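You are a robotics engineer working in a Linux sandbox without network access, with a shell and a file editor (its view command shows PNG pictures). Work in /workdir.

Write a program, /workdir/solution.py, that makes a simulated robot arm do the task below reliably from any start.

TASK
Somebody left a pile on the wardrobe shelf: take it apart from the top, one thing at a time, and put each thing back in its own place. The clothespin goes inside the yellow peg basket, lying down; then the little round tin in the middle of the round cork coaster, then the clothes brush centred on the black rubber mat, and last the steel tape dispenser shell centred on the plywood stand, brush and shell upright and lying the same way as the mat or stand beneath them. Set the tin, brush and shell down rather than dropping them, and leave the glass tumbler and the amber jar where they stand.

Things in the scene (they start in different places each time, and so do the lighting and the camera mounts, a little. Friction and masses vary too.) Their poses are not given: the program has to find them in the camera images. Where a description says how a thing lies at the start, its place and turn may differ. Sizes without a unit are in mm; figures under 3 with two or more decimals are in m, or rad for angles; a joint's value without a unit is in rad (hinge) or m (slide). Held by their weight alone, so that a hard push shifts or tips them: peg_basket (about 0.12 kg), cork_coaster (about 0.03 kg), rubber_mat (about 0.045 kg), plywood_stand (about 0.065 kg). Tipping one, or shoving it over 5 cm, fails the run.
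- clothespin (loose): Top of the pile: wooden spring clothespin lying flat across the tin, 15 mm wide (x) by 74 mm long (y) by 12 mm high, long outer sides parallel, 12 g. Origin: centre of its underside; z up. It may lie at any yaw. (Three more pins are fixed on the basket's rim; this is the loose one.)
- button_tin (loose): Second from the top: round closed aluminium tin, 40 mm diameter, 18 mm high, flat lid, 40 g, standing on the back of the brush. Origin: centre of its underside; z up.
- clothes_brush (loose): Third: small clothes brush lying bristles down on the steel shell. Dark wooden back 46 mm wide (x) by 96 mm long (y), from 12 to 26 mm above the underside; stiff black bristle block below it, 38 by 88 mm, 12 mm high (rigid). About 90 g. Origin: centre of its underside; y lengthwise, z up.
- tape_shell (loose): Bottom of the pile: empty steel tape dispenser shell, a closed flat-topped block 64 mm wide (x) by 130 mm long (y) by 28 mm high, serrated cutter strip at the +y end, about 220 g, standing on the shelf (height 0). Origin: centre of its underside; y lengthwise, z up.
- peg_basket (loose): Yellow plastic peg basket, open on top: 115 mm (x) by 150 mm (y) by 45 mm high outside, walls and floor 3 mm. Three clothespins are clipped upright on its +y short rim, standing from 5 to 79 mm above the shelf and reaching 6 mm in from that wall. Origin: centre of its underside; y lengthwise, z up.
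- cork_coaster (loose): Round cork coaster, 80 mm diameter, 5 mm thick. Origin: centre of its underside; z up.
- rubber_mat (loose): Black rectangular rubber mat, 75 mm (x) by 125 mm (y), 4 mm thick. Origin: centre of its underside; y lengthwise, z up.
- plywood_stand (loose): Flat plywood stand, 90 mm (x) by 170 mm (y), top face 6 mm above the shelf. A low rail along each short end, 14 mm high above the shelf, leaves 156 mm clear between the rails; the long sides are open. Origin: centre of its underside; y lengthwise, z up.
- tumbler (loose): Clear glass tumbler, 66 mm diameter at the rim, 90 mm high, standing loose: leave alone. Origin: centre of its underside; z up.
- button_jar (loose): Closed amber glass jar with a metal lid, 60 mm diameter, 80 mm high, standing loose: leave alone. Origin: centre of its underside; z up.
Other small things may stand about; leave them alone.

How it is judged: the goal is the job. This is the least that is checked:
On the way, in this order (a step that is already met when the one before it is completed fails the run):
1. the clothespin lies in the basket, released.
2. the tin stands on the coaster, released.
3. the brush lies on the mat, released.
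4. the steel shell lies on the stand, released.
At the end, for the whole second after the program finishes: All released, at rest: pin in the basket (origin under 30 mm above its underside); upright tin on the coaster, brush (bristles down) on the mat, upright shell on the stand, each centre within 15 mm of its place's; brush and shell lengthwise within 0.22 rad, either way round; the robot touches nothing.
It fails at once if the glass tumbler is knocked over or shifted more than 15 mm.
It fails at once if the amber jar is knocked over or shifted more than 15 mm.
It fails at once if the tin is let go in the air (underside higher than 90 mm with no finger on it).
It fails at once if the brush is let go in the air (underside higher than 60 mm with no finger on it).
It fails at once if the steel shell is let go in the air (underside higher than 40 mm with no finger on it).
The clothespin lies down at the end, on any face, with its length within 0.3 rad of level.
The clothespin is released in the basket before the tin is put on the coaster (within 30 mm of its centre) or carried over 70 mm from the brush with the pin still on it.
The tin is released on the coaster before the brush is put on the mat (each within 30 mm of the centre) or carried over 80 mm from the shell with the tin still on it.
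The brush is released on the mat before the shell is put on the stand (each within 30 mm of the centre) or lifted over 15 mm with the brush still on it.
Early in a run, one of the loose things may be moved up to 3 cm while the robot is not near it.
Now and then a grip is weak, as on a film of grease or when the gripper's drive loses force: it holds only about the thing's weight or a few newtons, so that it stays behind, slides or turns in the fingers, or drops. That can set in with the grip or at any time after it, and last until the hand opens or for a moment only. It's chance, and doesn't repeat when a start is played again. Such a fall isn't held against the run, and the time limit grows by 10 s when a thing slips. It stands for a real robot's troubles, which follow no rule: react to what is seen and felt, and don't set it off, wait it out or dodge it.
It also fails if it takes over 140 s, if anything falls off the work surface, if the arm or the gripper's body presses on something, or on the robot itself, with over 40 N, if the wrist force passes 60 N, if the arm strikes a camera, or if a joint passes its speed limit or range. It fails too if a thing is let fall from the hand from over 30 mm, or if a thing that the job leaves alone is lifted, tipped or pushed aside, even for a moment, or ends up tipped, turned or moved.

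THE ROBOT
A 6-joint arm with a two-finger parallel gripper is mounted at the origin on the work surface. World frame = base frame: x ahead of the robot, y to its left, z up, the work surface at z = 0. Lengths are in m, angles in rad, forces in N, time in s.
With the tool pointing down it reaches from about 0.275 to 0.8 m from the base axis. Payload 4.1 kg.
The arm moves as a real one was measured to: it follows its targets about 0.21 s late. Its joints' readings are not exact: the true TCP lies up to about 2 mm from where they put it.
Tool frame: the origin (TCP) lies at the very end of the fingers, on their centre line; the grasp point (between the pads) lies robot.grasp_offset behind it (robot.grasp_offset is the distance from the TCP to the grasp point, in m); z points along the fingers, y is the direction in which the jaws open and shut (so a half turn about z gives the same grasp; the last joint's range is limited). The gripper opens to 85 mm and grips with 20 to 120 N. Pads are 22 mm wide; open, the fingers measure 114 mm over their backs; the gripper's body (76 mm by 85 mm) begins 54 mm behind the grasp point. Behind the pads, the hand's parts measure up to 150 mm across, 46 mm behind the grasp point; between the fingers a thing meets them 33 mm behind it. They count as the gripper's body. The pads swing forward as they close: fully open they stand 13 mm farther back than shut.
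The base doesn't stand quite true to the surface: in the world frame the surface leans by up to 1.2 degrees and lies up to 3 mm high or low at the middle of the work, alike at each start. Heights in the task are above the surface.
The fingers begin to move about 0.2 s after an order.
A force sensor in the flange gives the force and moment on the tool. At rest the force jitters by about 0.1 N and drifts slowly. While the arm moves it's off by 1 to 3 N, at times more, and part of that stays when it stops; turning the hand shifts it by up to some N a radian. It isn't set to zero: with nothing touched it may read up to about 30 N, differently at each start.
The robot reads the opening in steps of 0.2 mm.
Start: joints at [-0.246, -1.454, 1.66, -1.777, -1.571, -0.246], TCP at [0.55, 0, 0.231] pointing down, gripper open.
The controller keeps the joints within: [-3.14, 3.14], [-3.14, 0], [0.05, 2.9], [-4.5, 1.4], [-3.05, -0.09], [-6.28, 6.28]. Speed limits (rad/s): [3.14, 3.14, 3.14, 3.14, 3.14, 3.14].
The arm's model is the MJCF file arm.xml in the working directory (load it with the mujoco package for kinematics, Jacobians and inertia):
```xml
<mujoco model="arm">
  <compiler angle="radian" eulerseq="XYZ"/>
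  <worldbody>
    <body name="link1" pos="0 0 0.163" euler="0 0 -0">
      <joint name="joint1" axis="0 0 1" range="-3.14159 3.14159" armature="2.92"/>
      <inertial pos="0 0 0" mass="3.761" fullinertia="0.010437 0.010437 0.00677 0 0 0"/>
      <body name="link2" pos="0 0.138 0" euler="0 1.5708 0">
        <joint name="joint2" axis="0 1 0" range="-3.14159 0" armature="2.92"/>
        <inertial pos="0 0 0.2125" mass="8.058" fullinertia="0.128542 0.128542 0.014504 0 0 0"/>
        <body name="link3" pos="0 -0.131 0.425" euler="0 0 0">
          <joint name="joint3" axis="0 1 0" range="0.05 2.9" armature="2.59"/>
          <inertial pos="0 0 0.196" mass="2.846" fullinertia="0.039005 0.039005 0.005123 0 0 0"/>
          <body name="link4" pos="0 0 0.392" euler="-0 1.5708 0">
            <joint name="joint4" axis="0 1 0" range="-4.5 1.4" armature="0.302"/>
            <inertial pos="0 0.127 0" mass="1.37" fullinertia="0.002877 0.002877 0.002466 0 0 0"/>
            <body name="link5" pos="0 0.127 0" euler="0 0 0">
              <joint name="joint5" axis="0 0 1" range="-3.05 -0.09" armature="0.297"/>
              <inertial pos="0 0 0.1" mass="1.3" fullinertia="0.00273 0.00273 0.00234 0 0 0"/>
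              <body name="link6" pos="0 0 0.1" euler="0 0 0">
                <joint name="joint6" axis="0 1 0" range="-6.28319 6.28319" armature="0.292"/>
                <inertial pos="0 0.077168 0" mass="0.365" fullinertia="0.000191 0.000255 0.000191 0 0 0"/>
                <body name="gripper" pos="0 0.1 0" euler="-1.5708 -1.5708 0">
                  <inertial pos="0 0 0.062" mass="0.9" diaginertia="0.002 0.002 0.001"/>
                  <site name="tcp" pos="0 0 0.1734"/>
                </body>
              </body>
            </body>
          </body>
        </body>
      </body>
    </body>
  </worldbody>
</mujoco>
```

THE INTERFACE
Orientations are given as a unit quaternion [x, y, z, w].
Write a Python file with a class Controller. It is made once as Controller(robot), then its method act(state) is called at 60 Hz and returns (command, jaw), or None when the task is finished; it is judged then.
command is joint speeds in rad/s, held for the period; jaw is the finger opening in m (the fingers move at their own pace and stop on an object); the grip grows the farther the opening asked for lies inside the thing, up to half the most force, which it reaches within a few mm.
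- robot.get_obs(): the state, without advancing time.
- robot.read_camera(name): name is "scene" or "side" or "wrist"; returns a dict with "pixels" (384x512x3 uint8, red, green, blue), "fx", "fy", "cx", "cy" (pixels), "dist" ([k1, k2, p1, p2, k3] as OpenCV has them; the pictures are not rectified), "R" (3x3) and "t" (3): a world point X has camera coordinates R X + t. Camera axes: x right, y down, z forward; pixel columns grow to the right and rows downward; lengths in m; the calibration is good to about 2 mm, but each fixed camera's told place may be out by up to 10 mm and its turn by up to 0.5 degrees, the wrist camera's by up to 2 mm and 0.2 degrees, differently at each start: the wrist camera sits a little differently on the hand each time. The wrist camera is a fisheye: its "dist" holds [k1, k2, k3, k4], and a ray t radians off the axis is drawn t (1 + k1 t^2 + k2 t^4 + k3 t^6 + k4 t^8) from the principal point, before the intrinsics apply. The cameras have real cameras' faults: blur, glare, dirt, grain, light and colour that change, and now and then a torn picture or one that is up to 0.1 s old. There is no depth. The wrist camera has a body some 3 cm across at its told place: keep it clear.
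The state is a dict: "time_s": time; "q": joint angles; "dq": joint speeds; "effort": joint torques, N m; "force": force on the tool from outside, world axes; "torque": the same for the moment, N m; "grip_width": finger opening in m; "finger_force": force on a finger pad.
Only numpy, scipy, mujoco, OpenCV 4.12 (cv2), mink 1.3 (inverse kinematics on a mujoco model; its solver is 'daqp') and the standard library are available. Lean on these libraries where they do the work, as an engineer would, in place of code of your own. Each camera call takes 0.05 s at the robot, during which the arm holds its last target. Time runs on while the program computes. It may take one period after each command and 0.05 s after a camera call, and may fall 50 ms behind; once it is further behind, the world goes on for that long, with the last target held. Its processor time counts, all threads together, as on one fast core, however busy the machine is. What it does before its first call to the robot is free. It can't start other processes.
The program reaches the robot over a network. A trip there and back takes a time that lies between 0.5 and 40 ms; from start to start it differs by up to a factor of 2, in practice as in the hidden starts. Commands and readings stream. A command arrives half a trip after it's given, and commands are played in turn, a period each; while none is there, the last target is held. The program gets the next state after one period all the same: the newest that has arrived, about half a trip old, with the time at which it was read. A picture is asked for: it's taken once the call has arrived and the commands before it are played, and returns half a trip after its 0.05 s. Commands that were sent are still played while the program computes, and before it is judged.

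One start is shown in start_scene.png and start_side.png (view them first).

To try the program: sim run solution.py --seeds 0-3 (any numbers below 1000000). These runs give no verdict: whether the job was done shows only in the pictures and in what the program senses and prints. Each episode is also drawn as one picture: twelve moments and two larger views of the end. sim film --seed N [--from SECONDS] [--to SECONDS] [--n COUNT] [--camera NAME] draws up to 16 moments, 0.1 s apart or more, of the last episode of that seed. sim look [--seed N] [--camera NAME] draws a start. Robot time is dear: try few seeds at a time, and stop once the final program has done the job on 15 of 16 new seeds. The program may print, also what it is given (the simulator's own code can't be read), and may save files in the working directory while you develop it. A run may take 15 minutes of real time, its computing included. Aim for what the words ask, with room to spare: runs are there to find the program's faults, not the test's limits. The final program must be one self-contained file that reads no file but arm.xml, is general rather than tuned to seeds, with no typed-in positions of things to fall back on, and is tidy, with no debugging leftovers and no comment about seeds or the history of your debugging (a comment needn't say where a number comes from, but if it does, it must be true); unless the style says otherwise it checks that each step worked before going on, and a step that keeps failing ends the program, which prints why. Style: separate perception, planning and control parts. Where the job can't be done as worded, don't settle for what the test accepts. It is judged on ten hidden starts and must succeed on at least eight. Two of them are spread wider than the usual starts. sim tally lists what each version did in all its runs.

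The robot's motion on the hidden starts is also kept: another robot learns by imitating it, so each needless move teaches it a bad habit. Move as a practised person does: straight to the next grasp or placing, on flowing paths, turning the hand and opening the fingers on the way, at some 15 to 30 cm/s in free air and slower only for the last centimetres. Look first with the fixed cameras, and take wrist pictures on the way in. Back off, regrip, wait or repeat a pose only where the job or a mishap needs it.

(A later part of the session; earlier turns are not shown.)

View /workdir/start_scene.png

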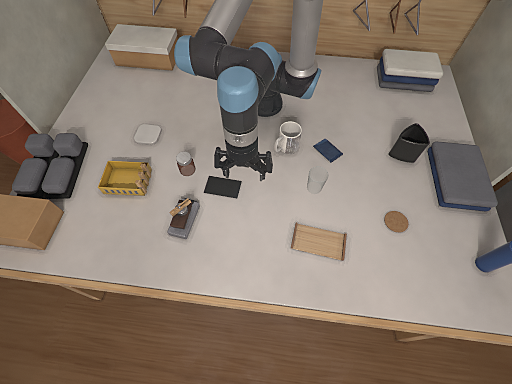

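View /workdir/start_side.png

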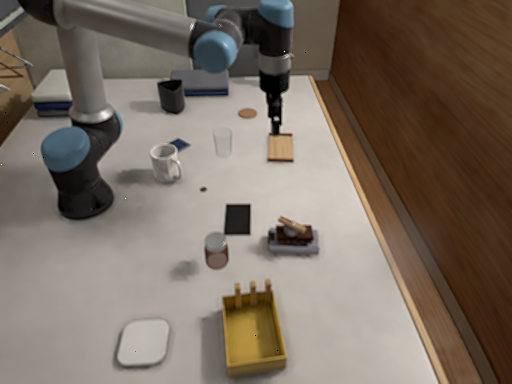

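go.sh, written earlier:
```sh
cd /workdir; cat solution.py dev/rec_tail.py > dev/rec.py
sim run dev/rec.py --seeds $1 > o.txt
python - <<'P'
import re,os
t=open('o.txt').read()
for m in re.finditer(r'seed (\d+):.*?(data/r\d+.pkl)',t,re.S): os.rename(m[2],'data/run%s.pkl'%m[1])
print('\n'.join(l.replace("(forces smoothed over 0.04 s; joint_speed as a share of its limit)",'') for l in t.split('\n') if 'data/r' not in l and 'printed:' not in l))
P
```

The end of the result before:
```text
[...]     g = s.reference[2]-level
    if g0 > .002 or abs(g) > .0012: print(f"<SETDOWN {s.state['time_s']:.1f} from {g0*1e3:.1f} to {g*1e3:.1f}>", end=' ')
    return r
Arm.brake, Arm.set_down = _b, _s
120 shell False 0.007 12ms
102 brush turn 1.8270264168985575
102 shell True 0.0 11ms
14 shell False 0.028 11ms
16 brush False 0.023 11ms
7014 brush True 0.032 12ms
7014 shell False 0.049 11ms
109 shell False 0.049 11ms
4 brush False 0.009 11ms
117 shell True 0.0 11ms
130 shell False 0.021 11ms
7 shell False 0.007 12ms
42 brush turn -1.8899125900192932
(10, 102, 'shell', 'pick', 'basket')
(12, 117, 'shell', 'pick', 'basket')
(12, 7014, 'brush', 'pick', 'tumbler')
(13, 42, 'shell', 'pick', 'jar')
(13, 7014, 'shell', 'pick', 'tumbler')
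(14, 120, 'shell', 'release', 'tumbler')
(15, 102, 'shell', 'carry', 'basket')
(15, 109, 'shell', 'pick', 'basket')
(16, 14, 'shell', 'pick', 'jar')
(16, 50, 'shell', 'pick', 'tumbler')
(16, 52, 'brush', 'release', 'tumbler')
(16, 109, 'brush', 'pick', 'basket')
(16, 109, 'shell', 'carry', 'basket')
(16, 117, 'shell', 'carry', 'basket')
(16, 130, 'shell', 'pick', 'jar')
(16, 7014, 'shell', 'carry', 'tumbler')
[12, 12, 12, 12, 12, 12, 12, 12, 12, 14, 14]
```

```bash
cd /workdir && export OMP_NUM_THREADS=1 && python - <<'E'
exec(open('dev/ed.py').read())
edit(("fit = fit_thing(view, thing, 0.02, 0, pull=2.0)\n                if fit.seen > 0.6","fit = fit_thing(view, thing, 0.03, 0, pull=2.0)\n                if fit.seen > 0.6"))
E
cat > dev/t17.py <<'E'
exec(open('dev/t7.py').read().split('if __name__==')[0])
from multiprocessing import Pool
import glob,re
def two(s):
    L,SH,F0=load(s);rr=R({x[0]:x[2] for x in SH[:3]});e=Eyes(rr,K);e.survey(SH[0][1]);out={b:[] for b in BYSTANDERS}
    p0={b:e.things[b].pose for b in BYSTANDERS}
    use={f['shot'] for f in F0 if 'pose' in f and f['name'] in PILE and f['reach'] in(.045,.025)}
    for i,(n,st,sh,k) in enumerate(SH):
        if n!='wrist' or k==0 or i not in use: continue
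        rr.d={'wrist':sh};v,h=e.look('wrist',st);b4={b:e.things[b].pose for b in BYSTANDERS}
        e.track_bystanders(v)
        for b in BYSTANDERS:
            if e.things[b].pose is not b4[b]: out[b].append(tuple(((e.things[b].pose-p0[b])[:2]*1e3).round().astype(int).tolist()))
    return s,out
seeds=[int(re.findall(r'\d+',fn)[0]) for fn in glob.glob('data/run*.pkl')]
with Pool(4) as p:
    for s,o in p.map(two,seeds):
        for b in o:
            if o[b]: print(s,b,o[b])
E
python dev/t17.py
```

```text
52 tumbler [(-2, -1), (-2, 1), (-1, 1), (-1, 1), (-2, -2)]
30 tumbler [(-8, -4), (-8, -3), (-7, -2)]
129 tumbler [(-2, 7), (-1, 8)]
31 jar [(4, 6), (7, 6)]
43 jar [(-9, -4), (-5, -5)]
7 tumbler [(5, -6)]
146 tumbler [(-3, -1), (-3, 0)]
35 jar [(-3, 12)]
143 jar [(5, 12)]
3 jar [(2, 3), (1, 3)]
33 jar [(0, 0)]
41 tumbler [(5, -2), (3, 0)]
40 tumbler [(-7, -11), (-4, -12)]
131 jar [(3, 1), (-3, -2), (-3, -1)]
8 jar [(-10, 9), (-9, 5), (-8, 5)]
1 jar [(-12, 1), (-10, 4), (-11, 3)]
5 jar [(-3, -8), (-4, -7), (-4, -7), (-8, -6), (-2, -9), (-3, -6), (-5, -8), (-2, -4)]
14 jar [(5, 5), (4, 1), (4, 2)]
42 jar [(-3, 3), (-2, 4), (-2, 5), (-4, 4)]
42 tumbler [(-4, 1)]
6 jar [(-4, -2), (-4, -2)]
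```

```bash
cd /workdir && export OMP_NUM_THREADS=1 && bash dev/go.sh 7014,109,14,16 || bash dev/go.sh 7014; cat o.txt | grep -i drawn
```

```text
seed 7014: ran (31.9 s, 3.3 s of it while the program computed)
  peaks : {'wrist_N': 17.36, 'joint_speed': 0.46}
    <SETDOWN 9.7 from 16.0 to 3.6> [10s pin ok 1.2mm] [16s tin ok 1.4mm] [22s brush ok 1.4mm -0.02] <SETDOWN 29.5 from 13.6 to 2.0> [30s shell ok 1.6mm 0.00] 
seed 109: ran (32.66 s, 1.52 s of it while the program computed)
  peaks : {'wrist_N': 12.23, 'joint_speed': 0.48}
    
       3.7 s  the grip on the pin is weak
    <BRAKE 3.7> [9s pin ok 0.2mm] [15s tin ok 1.7mm] [23s brush ok 1.9mm 0.00] <SETDOWN 30.3 from 8.3 to 1.8> [31s shell ok 2.5mm 0.01] 
seed 14: ran (29.29 s, 1.27 s of it while the program computed)
  peaks : {'wrist_N': 8.03, 'joint_speed': 0.42}
    [6s pin ok 2.2mm] [12s tin ok 1.1mm] [19s brush ok 1.3mm -0.01] [27s shell ok 1.7mm 0.01] 
seed 16: ran (28.17 s, 0.93 s of it while the program computed)
  peaks : {'wrist_N': 11.84, 'joint_speed': 0.49}
    <BRAKE 5.2> [7s pin ok 0.2mm] [14s tin ok 0.6mm] [20s brush ok 1.4mm -0.00] [26s shell ok 1.5mm -0.01] 
4 run

seed 14 drawn, picture: /workdir/pics/film_138_14.png
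seed 16 drawn, picture: /workdir/pics/film_138_16.png
seed 109 drawn, picture: /workdir/pics/film_138_109.png
seed 7014 drawn, picture: /workdir/pics/film_138_7014.png
```

```bash
cd /workdir && export OMP_NUM_THREADS=1 && python dev/an.py 7014 16 33; cp pics/m0.png pics/m1.png; cp pics/p.png pics/p1.png;  python dev/an.py 109 23 33; cat dev/cat.py
```

View /workdir/pics/m1.png

View /workdir/pics/p1.png

View /workdir/pics/film_138_7014.png

```text
 16.1 tin     wr q0.89 s0.82 f0.34 [433.7 -60.8] -1.297 d [-0.5 -1.   0. ] b0.005
 16.1 coaster wr q1.10 s0.62 f0.21 [434.6 -59.8] 0.000 d [0.5 0.  0. ] b0.000
 17.4 brush   wr q0.97 s0.44 f0.19 [542.1 156.7] 0.937 d [-0.8  1.3  0. ] b0.028
 17.7 brush   wr q1.05 s1.00 f0.50 [540.1 153.7] 0.937 d [-2. -3.  0.] b0.028
 17.7 shell   wr q0.76 s0.74 f0.26 [529.4 142.1] 0.981 d [ -7.8 -15.5   1.3] b0.000
 18.3 mat     sc q1.31 s1.00 f0.50 [ 599. -221.] -1.650 d [0. 0. 0.] b0.000
 18.3 stand   sc q0.80 s1.00 f0.50 [455.5 472.5] -1.500 d [0. 0. 0.] b0.000
 18.7 brush   wr q0.87 s0.44 f0.19 [542.2 157.6] -2.205 d [2. 4. 0.] b0.028
 20.6 brush   GRIP q1.10 0.0 (0.87, 0.0) 0.001
 20.6 mat     wr q1.37 s0.78 f0.31 [ 600.  -219.7] -1.640 d [0.  0.8 0.6] b0.000
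 21.0 brush   GRIP q1.10 0.0 (0.87, 0.0) 0.001
 21.0 mat     wr q1.21 s0.48 f0.23 [ 600.  -218.7] -1.640 d [0. 1. 0.] b0.000
 22.1 stand   sc q0.80 s1.00 f0.50 [455.5 472.5] -1.500 d [0. 0. 0.] b0.000
 22.3 brush   wr q0.91 s0.55 f0.25 [ 599.9 -218.7] -1.671 d [ 0.   0.  -1.8] b0.004
 22.3 mat     wr q1.10 s0.51 f0.25 [ 601.2 -218.2] -1.655 d [ 1.3  0.5 -0.9] b0.000
 23.9 shell   wr q0.87 s0.42 f0.19 [541.  158.1] 0.958 d [3.7 0.5 0. ] b0.000
 24.2 shell   wr q1.05 s0.67 f0.25 [540.5 158.6] 1.002 d [-0.5  0.5  2.5] b0.000
 24.8 stand   sc q0.81 s1.00 f0.50 [455.5 475.6] -1.500 d [0.  3.1 0. ] b0.000
 25.2 shell   wr q0.81 s0.24 f0.03 [540.8 158.4] -2.140 d [0. 0. 0.] b0.000
 26.9 shell   GRIP q0.74 0.5 (0.81, 0.0) 0.001
 26.9 stand   wr q0.64 s0.19 f0.06 [459.5 476.1] -1.500 d [2.  2.3 0. ] b0.000
 27.3 shell   GRIP q0.72 0.5 (0.81, 0.0) 0.001
 27.3 stand   wr q0.96 s0.35 f0.10 [460.  474.6] -1.500 d [ 0.5 -1.5  0. ] b0.000
 29.8 shell   wr q0.91 s0.33 f0.10 [458.  475.4] -1.500 d [-2.4  0.5  0. ] b0.006
 29.8 stand   wr q0.89 s0.33 f0.08 [459.4 474.6] -1.500 d [-0.5  0.   0. ] b0.000
 25.0 shell   wr q1.16 s0.85 f0.35 [ 574.1 -179.1] -0.121 d [-3.5 -0.8  0.8] b0.000
 25.3 shell   wr q1.20 s1.00 f0.50 [ 574.6 -178.6] -0.121 d [0.5 0.5 0. ] b0.000
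 25.9 stand   sc q1.28 s1.00 f0.50 [552.5  84.4] -1.500 d [0. 0. 0.] b0.000
 26.3 shell   wr q1.37 s0.60 f0.23 [ 575.6 -179.3] -0.121 d [ 1.  -0.5  0. ] b0.000
 28.0 shell   GRIP q1.29 0.5 (1.37, 0.0) 0.001
 28.0 stand   wr q0.13 s0.06 f0.00 [551.5  71.3] -1.500 d [1.3 0.  0. ] b0.000
 28.4 shell   GRIP q1.25 1.0 (1.37, 0.0) 0.001
 28.4 stand   wr q0.02 s0.06 f0.00 [541.6 101.5] -1.500 d [-8.6 30.2  0. ] b0.000
 30.5 shell   wr q1.76 s0.69 f0.25 [548.2  70.7] -1.488 d [-2.3 -0.6  0.7] b0.006
 30.5 stand   wr q1.00 s0.54 f0.21 [545.8  70.5] -1.500 d [-4.5 -0.8  0. ] b0.000
import cv2,numpy as np,sys
I=[cv2.imread('pics/%s.png'%n) for n in sys.argv[1:]];W=max(i.shape[1] for i in I)
cv2.imwrite('pics/m0.png',np.vstack([np.pad(i,((0,0),(0,W-i.shape[1]),(0,0))) for i in I]))
```

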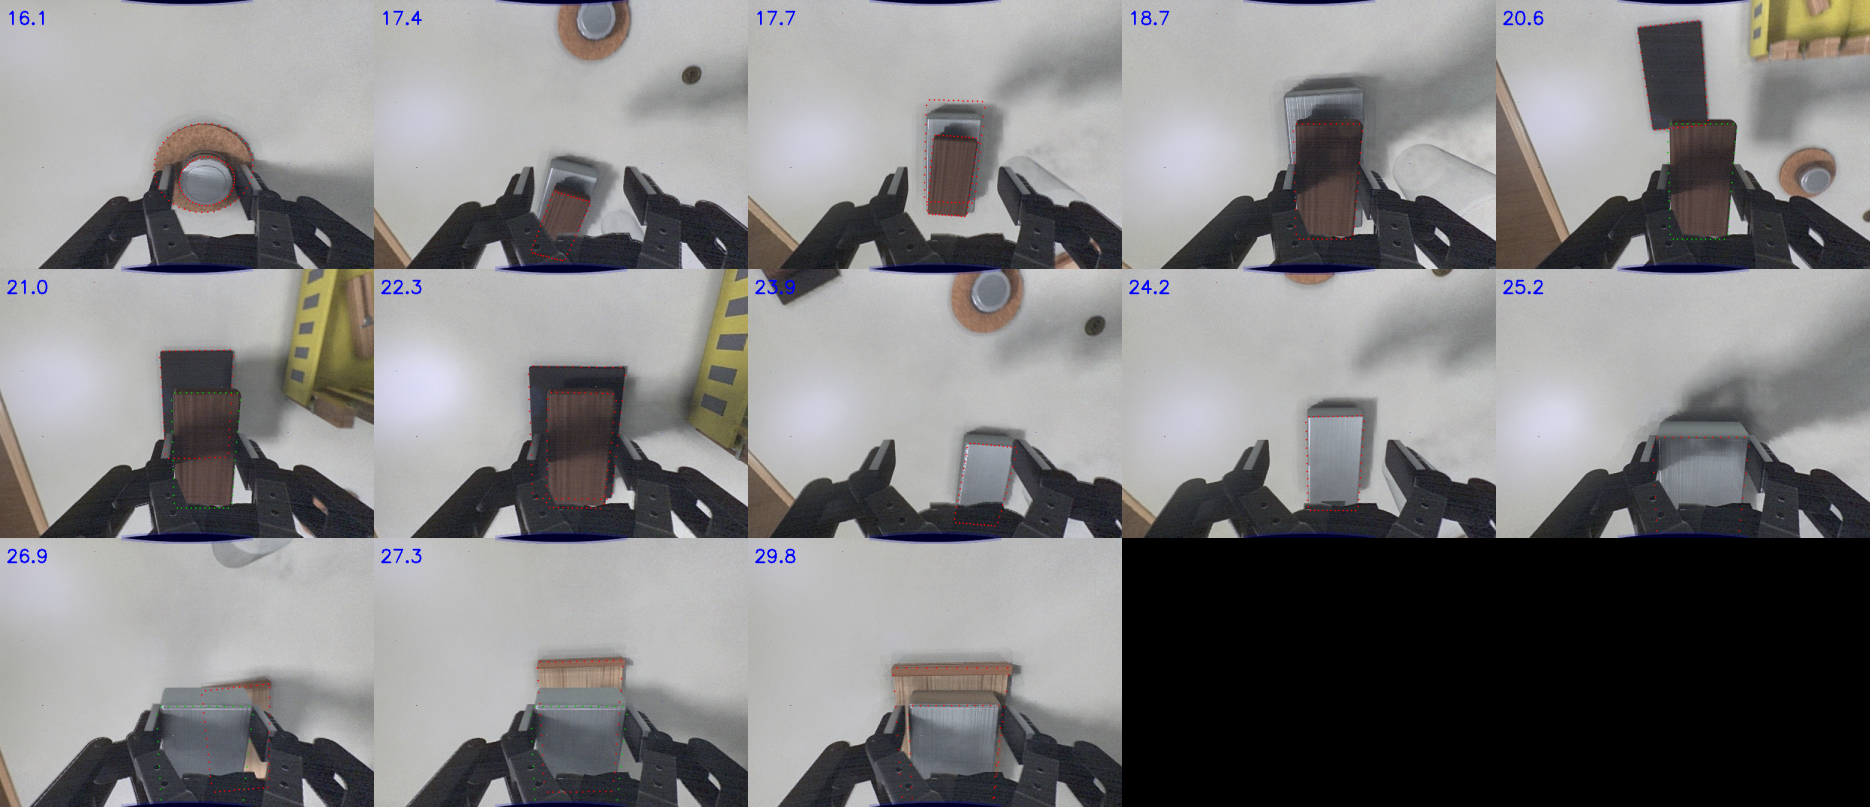

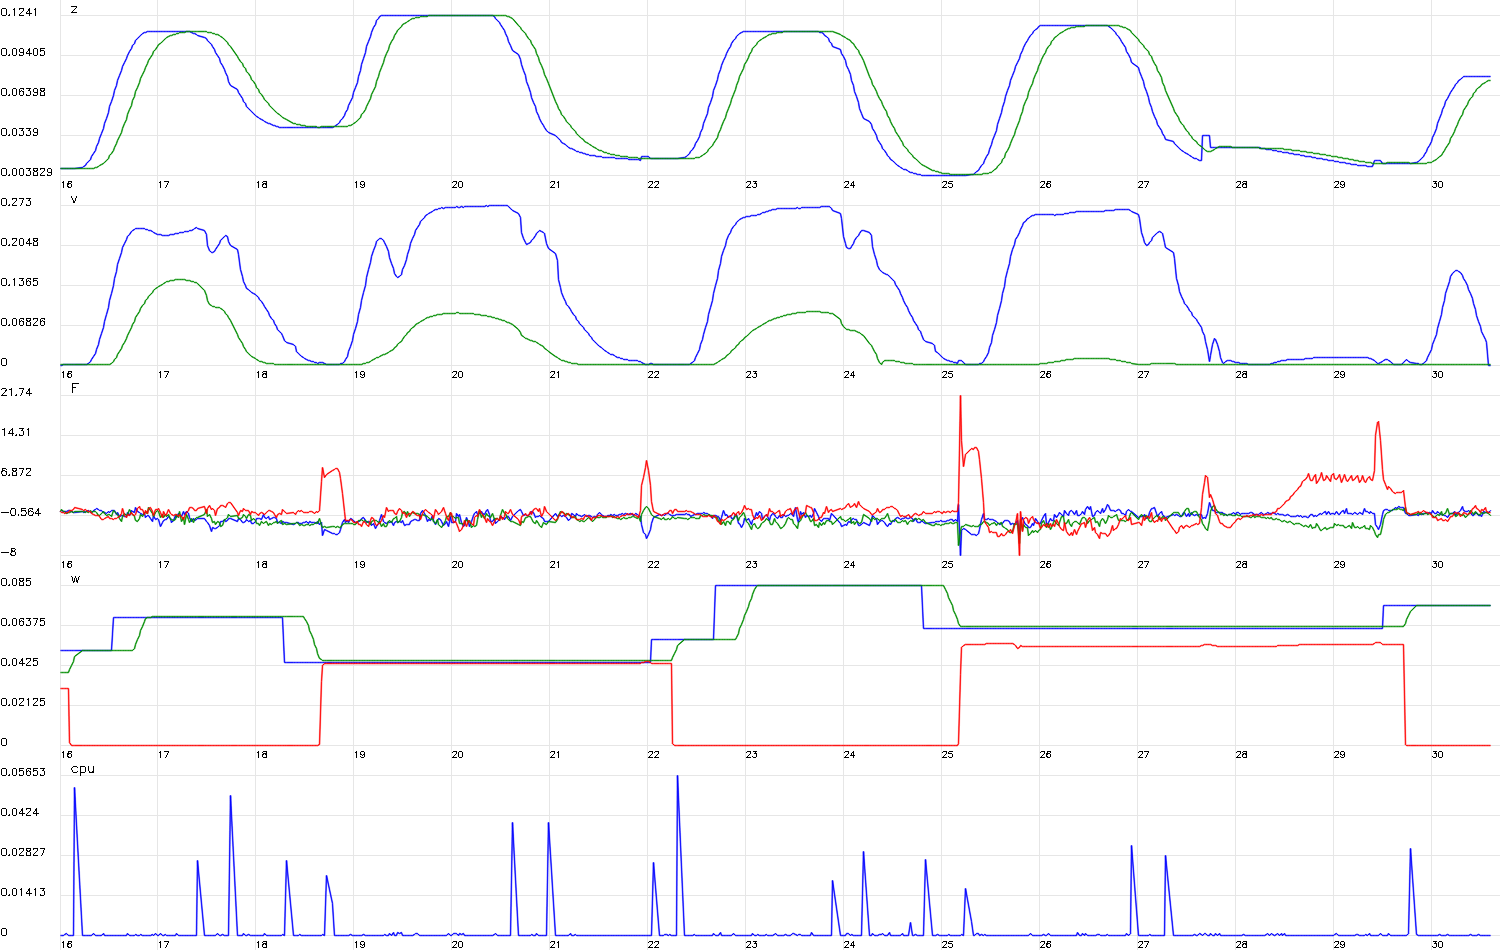

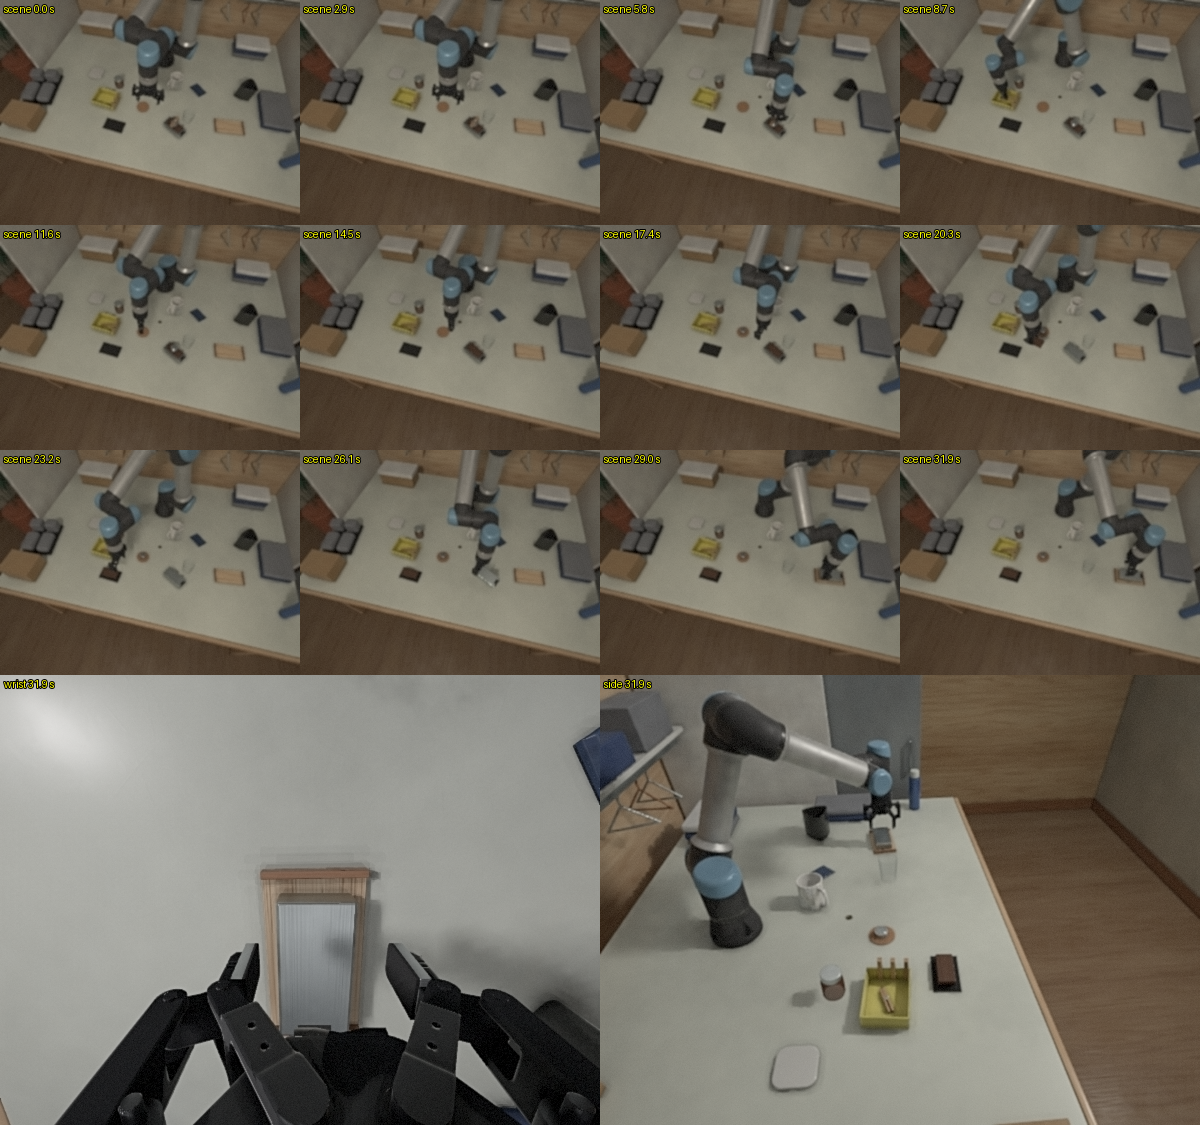

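```bash
cd /workdir && export OMP_NUM_THREADS=1 && cat > dev/t14.py <<'E'
exec(open('dev/t7.py').read().split('if __name__==')[0])
for s,t0,t1,b in((7014,25.4,26.1,'tumbler'),(109,26.3,27.4,'basket')):
  L,SH,F=load(s);e=Eyes(R({x[0]:x[2] for x in SH[:3]}),K);e.survey(SH[0][1]);T=e.things
  o=[f for f in F if 'grip' in f and f['name']=='shell'][0]['was'][0];print(o)
  for l in L[::2]:
    if t0<l['time_s']<t1:
        h=K.hand(l['q']);p=np.r_[h[:3,3],np.arctan2(h[1,0],h[0,0])]
        print(round(l['time_s'],2),(p*[1e3,1e3,1e3,1]).round(2),round(l['finger_force'],1),(l['force']-L[0]['force']).round(1),((l['torque']-L[0]['torque'])@h[:3,:3]).round(2),(clearances([p],Grip('shell',o,1).hull(),[T[b]])*1e3).round(1),(clearances([p],body_points(.064),[T[b]])*1e3).round(1))
E
python dev/t14.py; sim film --seed 7014 --from 25.3 --to 26.4 --n 12 --camera side
```

```text
[-4.87822802e-02 -4.38044712e-10 -4.52861324e-03]
25.41 [514.45 117.3    4.53  -2.14] 53.2 [ 0.3 -5.7  6.5] [-0.34 -0.15  0.04] [[27.]] [[18.6]]
25.44 [514.33 117.31   4.66  -2.14] 53.5 [ 0.4 -5.1 -1.6] [-0.06 -0.08 -0.02] [[26.9]] [[18.6]]
25.48 [514.02 117.29   5.01  -2.14] 53.7 [ 0.5 -5.4 -2.6] [-0.1  -0.18  0.  ] [[26.7]] [[18.6]]
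25.51 [513.78 117.27   5.94  -2.14] 53.8 [ 0.4 -5.4 -3.4] [-0.12 -0.24  0.01] [[26.5]] [[18.7]]
25.54 [513.69 117.27   7.61  -2.14] 53.8 [ 0.3 -5.3 -3.6] [-0.1  -0.24  0.  ] [[26.4]] [[18.7]]
25.57 [513.66 117.32  10.03  -2.14] 53.8 [-0.2 -5.4 -4.3] [-0.1  -0.26  0.01] [[26.4]] [[18.6]]
25.61 [513.73 117.43  13.26  -2.14] 53.8 [-0.3 -5.3 -3.8] [-0.1  -0.27  0.  ] [[26.3]] [[18.6]]
25.64 [513.91 117.69  17.31  -2.14] 53.8 [ 0.2 -6.2 -4.2] [-0.09 -0.31 -0.01] [[26.3]] [[19.1]]
25.68 [514.27 118.22  22.2   -2.14] 53.8 [ 0.3 -6.5 -3.4] [-0.09 -0.33  0.01] [[26.2]] [[18.7]]
25.71 [514.88 119.09  27.88  -2.14] 53.8 [-0.6 -7.1 -3.1] [-0.08 -0.35  0.01] [[26.]] [[17.9]]
25.74 [515.81 120.44  34.21  -2.13] 53.5 [-0.6 -5.4 -2.3] [-0.31 -0.14  0.11] [[25.9]] [[16.6]]
25.77 [517.06 122.34  41.06  -2.13] 51.2 [ 0.1 -5.4 -0.1] [-0.09 -0.15  0.01] [[25.6]] [[16.5]]
25.81 [518.35 124.66  47.96  -2.13] 52.8 [ 0.  -4.8  0.4] [-0.07  0.29  0.01] [[25.2]] [[19.]]
25.84 [520.19 127.64  55.18  -2.12] 52.4 [ 0.2 -5.6 -1.1] [-0.09 -0.18  0.01] [[25.1]] [[23.6]]
25.88 [522.27 131.18  62.33  -2.11] 52.4 [-0.6 -6.2 -0.9] [-0.08 -0.32  0.01] [[25.]] [[26.9]]
25.91 [524.57 135.25  69.28  -2.1 ] 52.4 [-1.1 -7.3 -0.9] [-0.08 -0.37  0.02] [[25.1]] [[27.2]]
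25.94 [527.09 139.86  75.95  -2.1 ] 52.4 [-0.8 -7.1 -1.2] [-0.07 -0.35  0.02] [[23.8]] [[24.1]]
25.98 [529.82 144.97  82.24  -2.09] 52.4 [ 0.  -7.1 -1.9] [-0.06 -0.33  0.02] [[22.8]] [[21.]]
26.01 [532.71 150.57  88.08  -2.07] 52.4 [-0.4 -6.5 -2.8] [-0.07 -0.33  0.03] [[22.3]] [[18.5]]
26.04 [535.73 156.63  93.39  -2.06] 52.4 [ 1.  -4.9 -2.1] [-0.07 -0.29  0.02] [[22.4]] [[18.]]
26.07 [538.85 163.1   98.06  -2.05] 52.4 [-0.5 -6.2 -1.9] [-0.08 -0.31  0.03] [[21.9]] [[19.3]]
[ 0.04957682 -0.00037607 -0.00469982]
26.37 [ 5.2640e+02 -1.7295e+02  4.6100e+00 -1.2000e-01] 56.0 [-2.6  0.9 12.1] [0.37 0.7  0.05] [[27.3]] [[13.2]]
26.4 [ 5.2640e+02 -1.7295e+02  4.6100e+00 -1.2000e-01] 56.1 [-2.7  1.  12.7] [0.39 0.75 0.04] [[27.3]] [[13.2]]
26.43 [ 5.2641e+02 -1.7292e+02  4.6100e+00 -1.2000e-01] 50.9 [2.5 7.6 2.9] [ 1.58 -0.22  0.3 ] [[27.4]] [[13.2]]
26.47 [ 5.2625e+02 -1.7293e+02  4.4800e+00 -1.2000e-01] 53.8 [ 0.4 -0.1  4.2] [-0.12 -0.05 -0.03] [[27.3]] [[13.3]]
26.5 [ 5.2611e+02 -1.7283e+02  4.5700e+00 -1.2000e-01] 53.8 [ 0.2 -0.1 -0.7] [-0.05 -0.05  0.  ] [[27.4]] [[13.5]]
26.53 [ 5.259e+02 -1.727e+02  4.980e+00 -1.200e-01] 53.8 [-0.1 -0.3 -2.1] [-0.04  0.06 -0.01] [[27.6]] [[13.8]]
26.57 [ 5.2575e+02 -1.7261e+02  5.9600e+00 -1.2000e-01] 53.7 [-0.3 -0.3 -2.1] [-0.02  0.06  0.  ] [[27.7]] [[14.]]
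26.6 [ 5.2569e+02 -1.7256e+02  7.6500e+00 -1.2000e-01] 53.5 [-0.1 -0.4 -2.5] [-0.02  0.06  0.01] [[27.7]] [[14.]]
26.63 [ 5.2568e+02 -1.7252e+02  1.0090e+01 -1.2000e-01] 53.2 [-0.4  0.4 -2.3] [-0.03  0.06  0.02] [[27.7]] [[14.1]]
26.67 [ 5.2571e+02 -1.7237e+02  1.3330e+01 -1.2000e-01] 52.9 [-0.4  0.  -3.2] [-0.04  0.05  0.02] [[27.8]] [[14.2]]
26.7 [ 5.2567e+02 -1.7214e+02  1.7330e+01 -1.2000e-01] 52.9 [-0.  -1.1 -3.3] [-0.06  0.09  0.02] [[27.9]] [[14.4]]
26.73 [ 5.2574e+02 -1.7173e+02  2.2210e+01 -1.3000e-01] 53.0 [-0.1 -0.2 -4.1] [-0.08  0.16  0.02] [[27.9]] [[14.7]]
26.77 [ 5.2588e+02 -1.7100e+02  2.7910e+01 -1.3000e-01] 53.0 [-0.3 -0.5 -3.4] [-0.09  0.17  0.01] [[28.1]] [[16.]]
26.8 [ 5.2609e+02 -1.6989e+02  3.4260e+01 -1.4000e-01] 53.0 [-0.2  0.4 -3.1] [-0.1   0.17  0.01] [[28.4]] [[19.7]]
26.83 [ 5.2635e+02 -1.6833e+02  4.1100e+01 -1.5000e-01] 53.0 [ 0.1 -0.5 -4.7] [-0.11  0.18  0.02] [[28.9]] [[25.1]]
26.87 [ 5.2664e+02 -1.6626e+02  4.8210e+01 -1.6000e-01] 53.0 [ 1.1 -0.9 -3.3] [-0.11  0.16  0.01] [[29.7]] [[31.6]]
26.9 [ 5.2696e+02 -1.6368e+02  5.5420e+01 -1.8000e-01] 53.0 [ 0.1 -0.4 -3.2] [-0.12  0.16  0.02] [[30.7]] [[38.8]]
26.93 [ 5.2729e+02 -1.6056e+02  6.2600e+01 -1.9000e-01] 53.0 [ 0.  -2.5 -2.1] [-0.11  0.17  0.  ] [[32.]] [[46.3]]
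26.97 [ 5.2765e+02 -1.5691e+02  6.9610e+01 -2.1000e-01] 53.0 [ 0.2 -1.2 -0.8] [-0.12  0.17 -0.  ] [[33.6]] [[51.2]]
27.0 [ 5.2802e+02 -1.5274e+02  7.6330e+01 -2.3000e-01] 53.0 [-1.  -1.6 -2. ] [-0.11  0.18 -0.  ] [[35.6]] [[55.3]]
27.03 [ 5.2842e+02 -1.4807e+02  8.2680e+01 -2.6000e-01] 53.0 [ 0.2 -1.1 -0.7] [-0.09  0.18  0.  ] [[37.8]] [[60.5]]
27.07 [ 5.2883e+02 -1.4292e+02  8.8570e+01 -2.8000e-01] 53.0 [-0.7 -0.3 -1.1] [-0.08  0.18  0.01] [[40.7]] [[66.7]]
27.1 [ 5.2925e+02 -1.3734e+02  9.3900e+01 -3.1000e-01] 53.0 [ 1.2 -0.2 -0.9] [-0.08  0.19  0.01] [[44.5]] [[73.4]]
27.13 [ 5.2970e+02 -1.3135e+02  9.8620e+01 -3.4000e-01] 53.0 [-0.  -1.4 -1.8] [-0.08  0.2   0.01] [[48.9]] [[80.5]]
27.17 [ 5.3016e+02 -1.2503e+02  1.0266e+02 -3.7000e-01] 53.0 [ 0.9 -2.1 -1.1] [-0.04  0.2  -0.01] [[53.5]] [[87.9]]
27.2 [ 5.3063e+02 -1.1843e+02  1.0600e+02 -4.0000e-01] 53.0 [ 2.2 -0.9 -2.2] [-0.04  0.22  0.01] [[58.2]] [[95.3]]
27.23 [ 5.3111e+02 -1.1160e+02  1.0863e+02 -4.3000e-01] 53.0 [ 1.  -0.6 -0.6] [-0.02  0.24  0.01] [[62.9]] [[102.8]]
27.27 [ 5.3157e+02 -1.0462e+02  1.1064e+02 -4.6000e-01] 53.0 [ 0.9  1.  -1.6] [-0.01  0.25  0.01] [[67.4]] [[110.2]]
27.3 [ 5.3204e+02 -9.7530e+01  1.1216e+02 -4.9000e-01] 53.0 [-0.1  1.3 -0.8] [0.   0.26 0.01] [[71.9]] [[117.7]]
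27.33 [ 5.3251e+02 -9.0380e+01  1.1330e+02 -5.3000e-01] 53.0 [-0.5  2.3 -0.9] [0.   0.27 0.01] [[76.3]] [[125.1]]
27.37 [532.99 -83.19 114.15  -0.56] 53.0 [ 0.   1.4 -1.9] [0.01 0.28 0.02] [[80.7]] [[132.6]]
picture: /workdir/pics/part_1_7014.png
```

View /workdir/pics/part_1_7014.png

```bash
cd /workdir && export OMP_NUM_THREADS=1 && sed -i 's/40 \* abs(slide) + 1500 \* slide \*\* 2/30 * abs(slide) + 3000 * slide ** 2/' solution.py && python dev/t13.py; python dev/an.py 109 25.5 31 >/dev/null; python dev/cat.py m0 p
```

View /workdir/pics/m0.png

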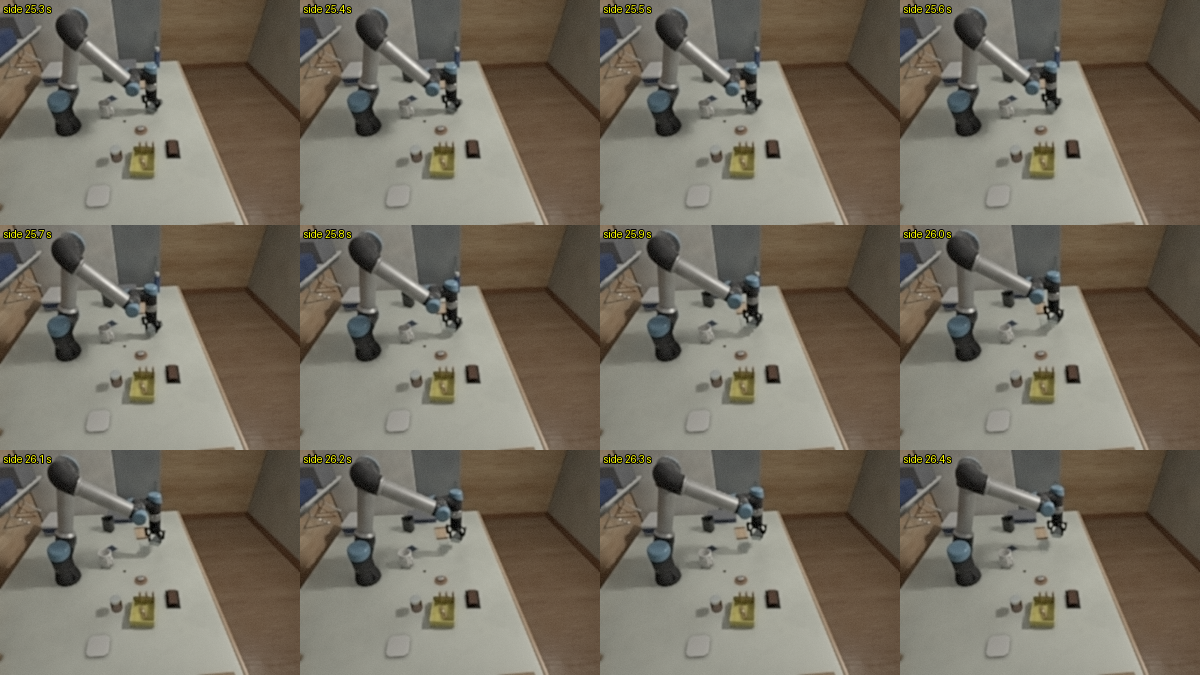

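```text
117 shell True 0.0 11ms
109 shell False 0.049 11ms
130 shell False 0.021 11ms
14 shell False 0.021 11ms
16 brush False 0.014 11ms
7014 shell False 0.049 11ms
120 shell False 0.007 11ms
4 brush False 0.009 11ms
102 brush turn 1.8270264168985575
102 shell True 0.0 10ms
7 shell False 0.007 11ms
42 brush turn -1.8899125900192932
(8, 7014, 'brush', 'pick', 'tumbler')
(9, 7014, 'brush', 'carry', 'tumbler')
(10, 102, 'shell', 'pick', 'basket')
(11, 14, 'shell', 'pick', 'jar')
(12, 117, 'shell', 'pick', 'basket')
(13, 16, 'brush', 'release', 'jar')
(13, 42, 'shell', 'pick', 'jar')
(13, 7014, 'shell', 'pick', 'tumbler')
(14, 16, 'brush', 'carry', 'jar')
(14, 120, 'shell', 'release', 'tumbler')
(15, 102, 'shell', 'carry', 'basket')
(15, 109, 'shell', 'pick', 'basket')
(16, 50, 'shell', 'pick', 'tumbler')
(16, 52, 'brush', 'release', 'tumbler')
(16, 109, 'brush', 'pick', 'basket')
(16, 109, 'shell', 'carry', 'basket')
[12, 12, 12, 12, 12, 12, 12, 12, 12, 14, 14]
```

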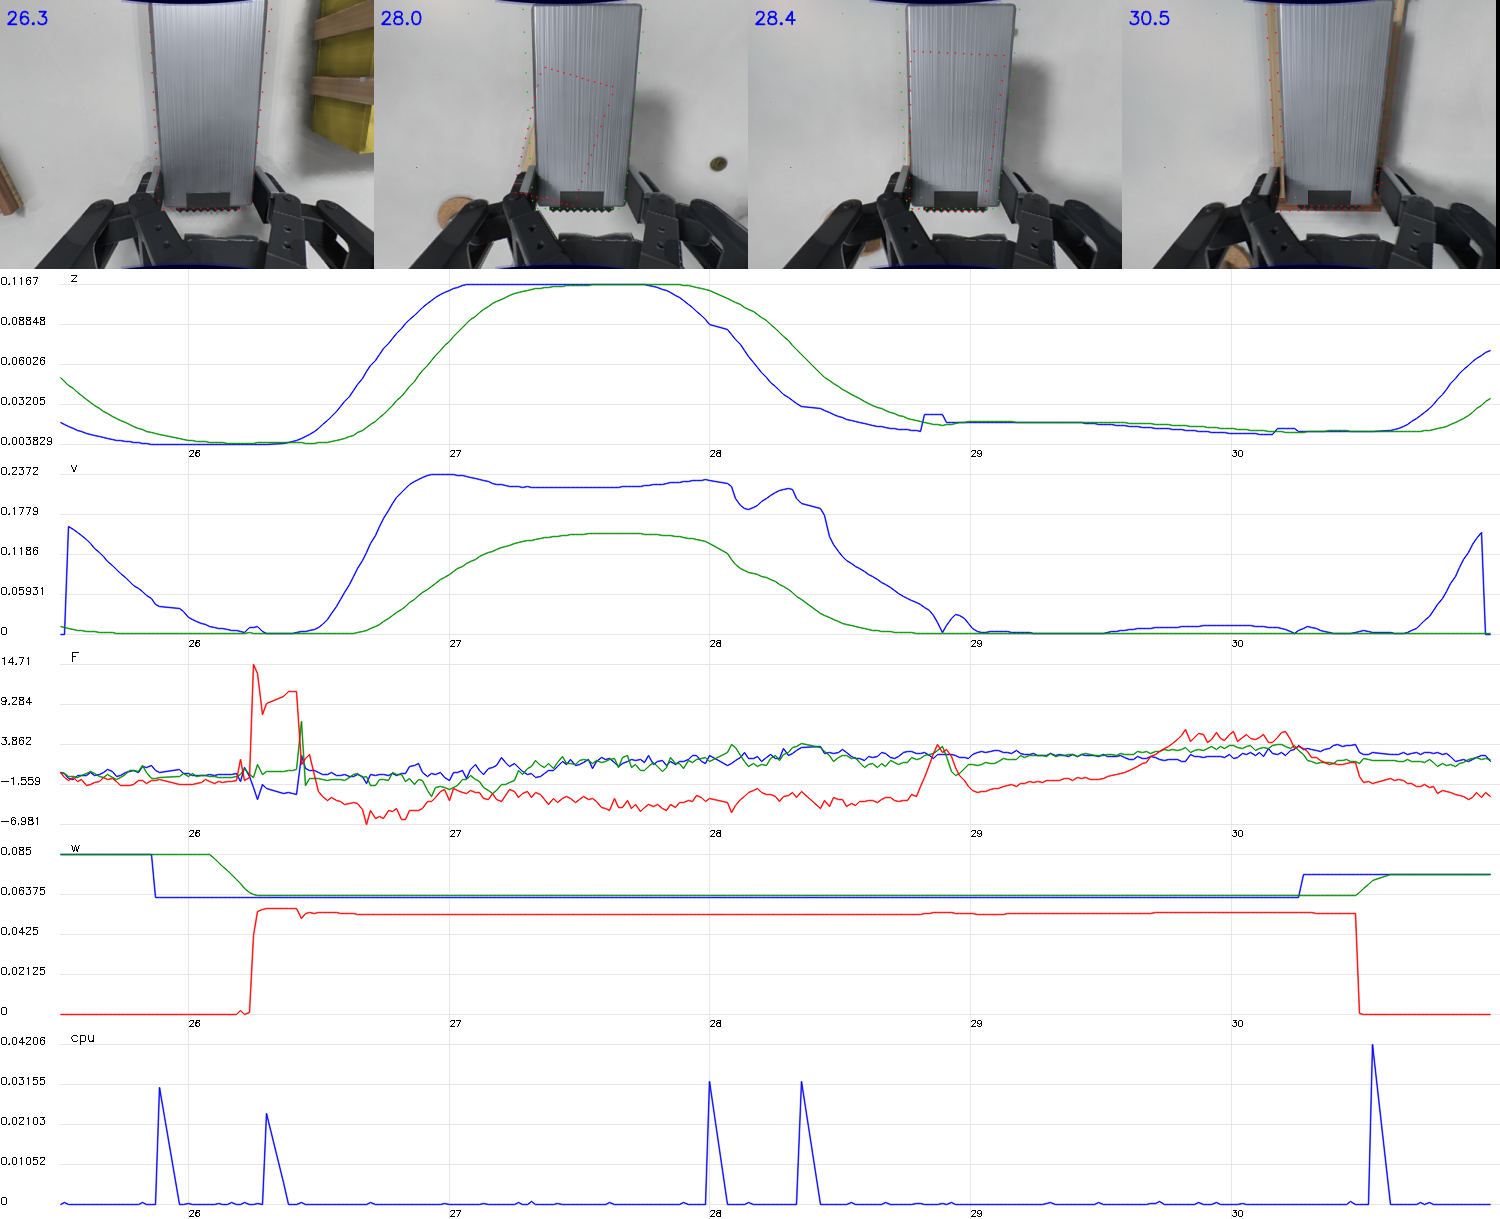

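```bash
cd /workdir && export OMP_NUM_THREADS=1 && sed -i 's/30 \* abs(slide) + 3000 \* slide \*\* 2/30 * abs(slide) + 2000 * slide ** 2/' solution.py && python - <<'E'
s=open('dev/t13.py').read()
s=s.replace("def one(s):","_a=arch;LAST=[]\ndef arch(*a):\n    LAST[:]=a[5];return _a(*a)\nfrom collections import Counter\nCN=Counter()\ndef one(s):")
s=s.replace("        dt=time","        CN.update(LAST)\n        dt=time").replace("        note('carry'","        CN.update(LAST)\n        note('carry'")
s=s.replace("with Pool(4) as p: r=sorted(sum(p.map(one,list(D)),[]))","r=sorted(sum(map(one,list(D)),[]));print(CN)").replace("[:16]","[:8]")
open('dev/t13.py','w').write(s)
E
python dev/t13.py | tail -10; sed -i 's/np.minimum(ROOM, 0.7 \* room\[-1\])/np.clip(np.minimum(TIGHT, room[-1] - 0.001), 0.7 * room[-1], None).clip(None, ROOM)/' solution.py; python dev/t13.py
```

```text
Counter()
(8, 7014, 'brush', 'pick', 'tumbler')
(9, 7014, 'brush', 'carry', 'tumbler')
(10, 102, 'shell', 'pick', 'basket')
(11, 14, 'shell', 'pick', 'jar')
(12, 117, 'shell', 'pick', 'basket')
(13, 42, 'shell', 'pick', 'jar')
(13, 7014, 'shell', 'pick', 'tumbler')
(14, 120, 'shell', 'release', 'tumbler')
[12, 12, 12, 12, 12, 12, 12, 12, 12, 14, 14]
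102 brush turn 1.8270264168985575
102 shell True 0.0 10ms
109 shell False 0.049 10ms
117 shell True 0.0 10ms
120 shell False 0.007 11ms
130 shell False 0.021 10ms
4 brush False 0.009 10ms
7 shell False 0.007 10ms
14 shell False 0.021 11ms
16 brush False 0.023 10ms
42 brush turn -1.8899125900192932
7014 shell False 0.049 11ms
Counter()
(8, 7014, 'brush', 'pick', 'tumbler')
(9, 7014, 'brush', 'carry', 'tumbler')
(10, 102, 'shell', 'pick', 'basket')
(11, 14, 'shell', 'pick', 'jar')
(12, 117, 'shell', 'pick', 'basket')
(13, 42, 'shell', 'pick', 'jar')
(13, 7014, 'shell', 'pick', 'tumbler')
(14, 120, 'shell', 'release', 'tumbler')
[12, 12, 12, 12, 12, 12, 12, 12, 12, 14, 14]
```

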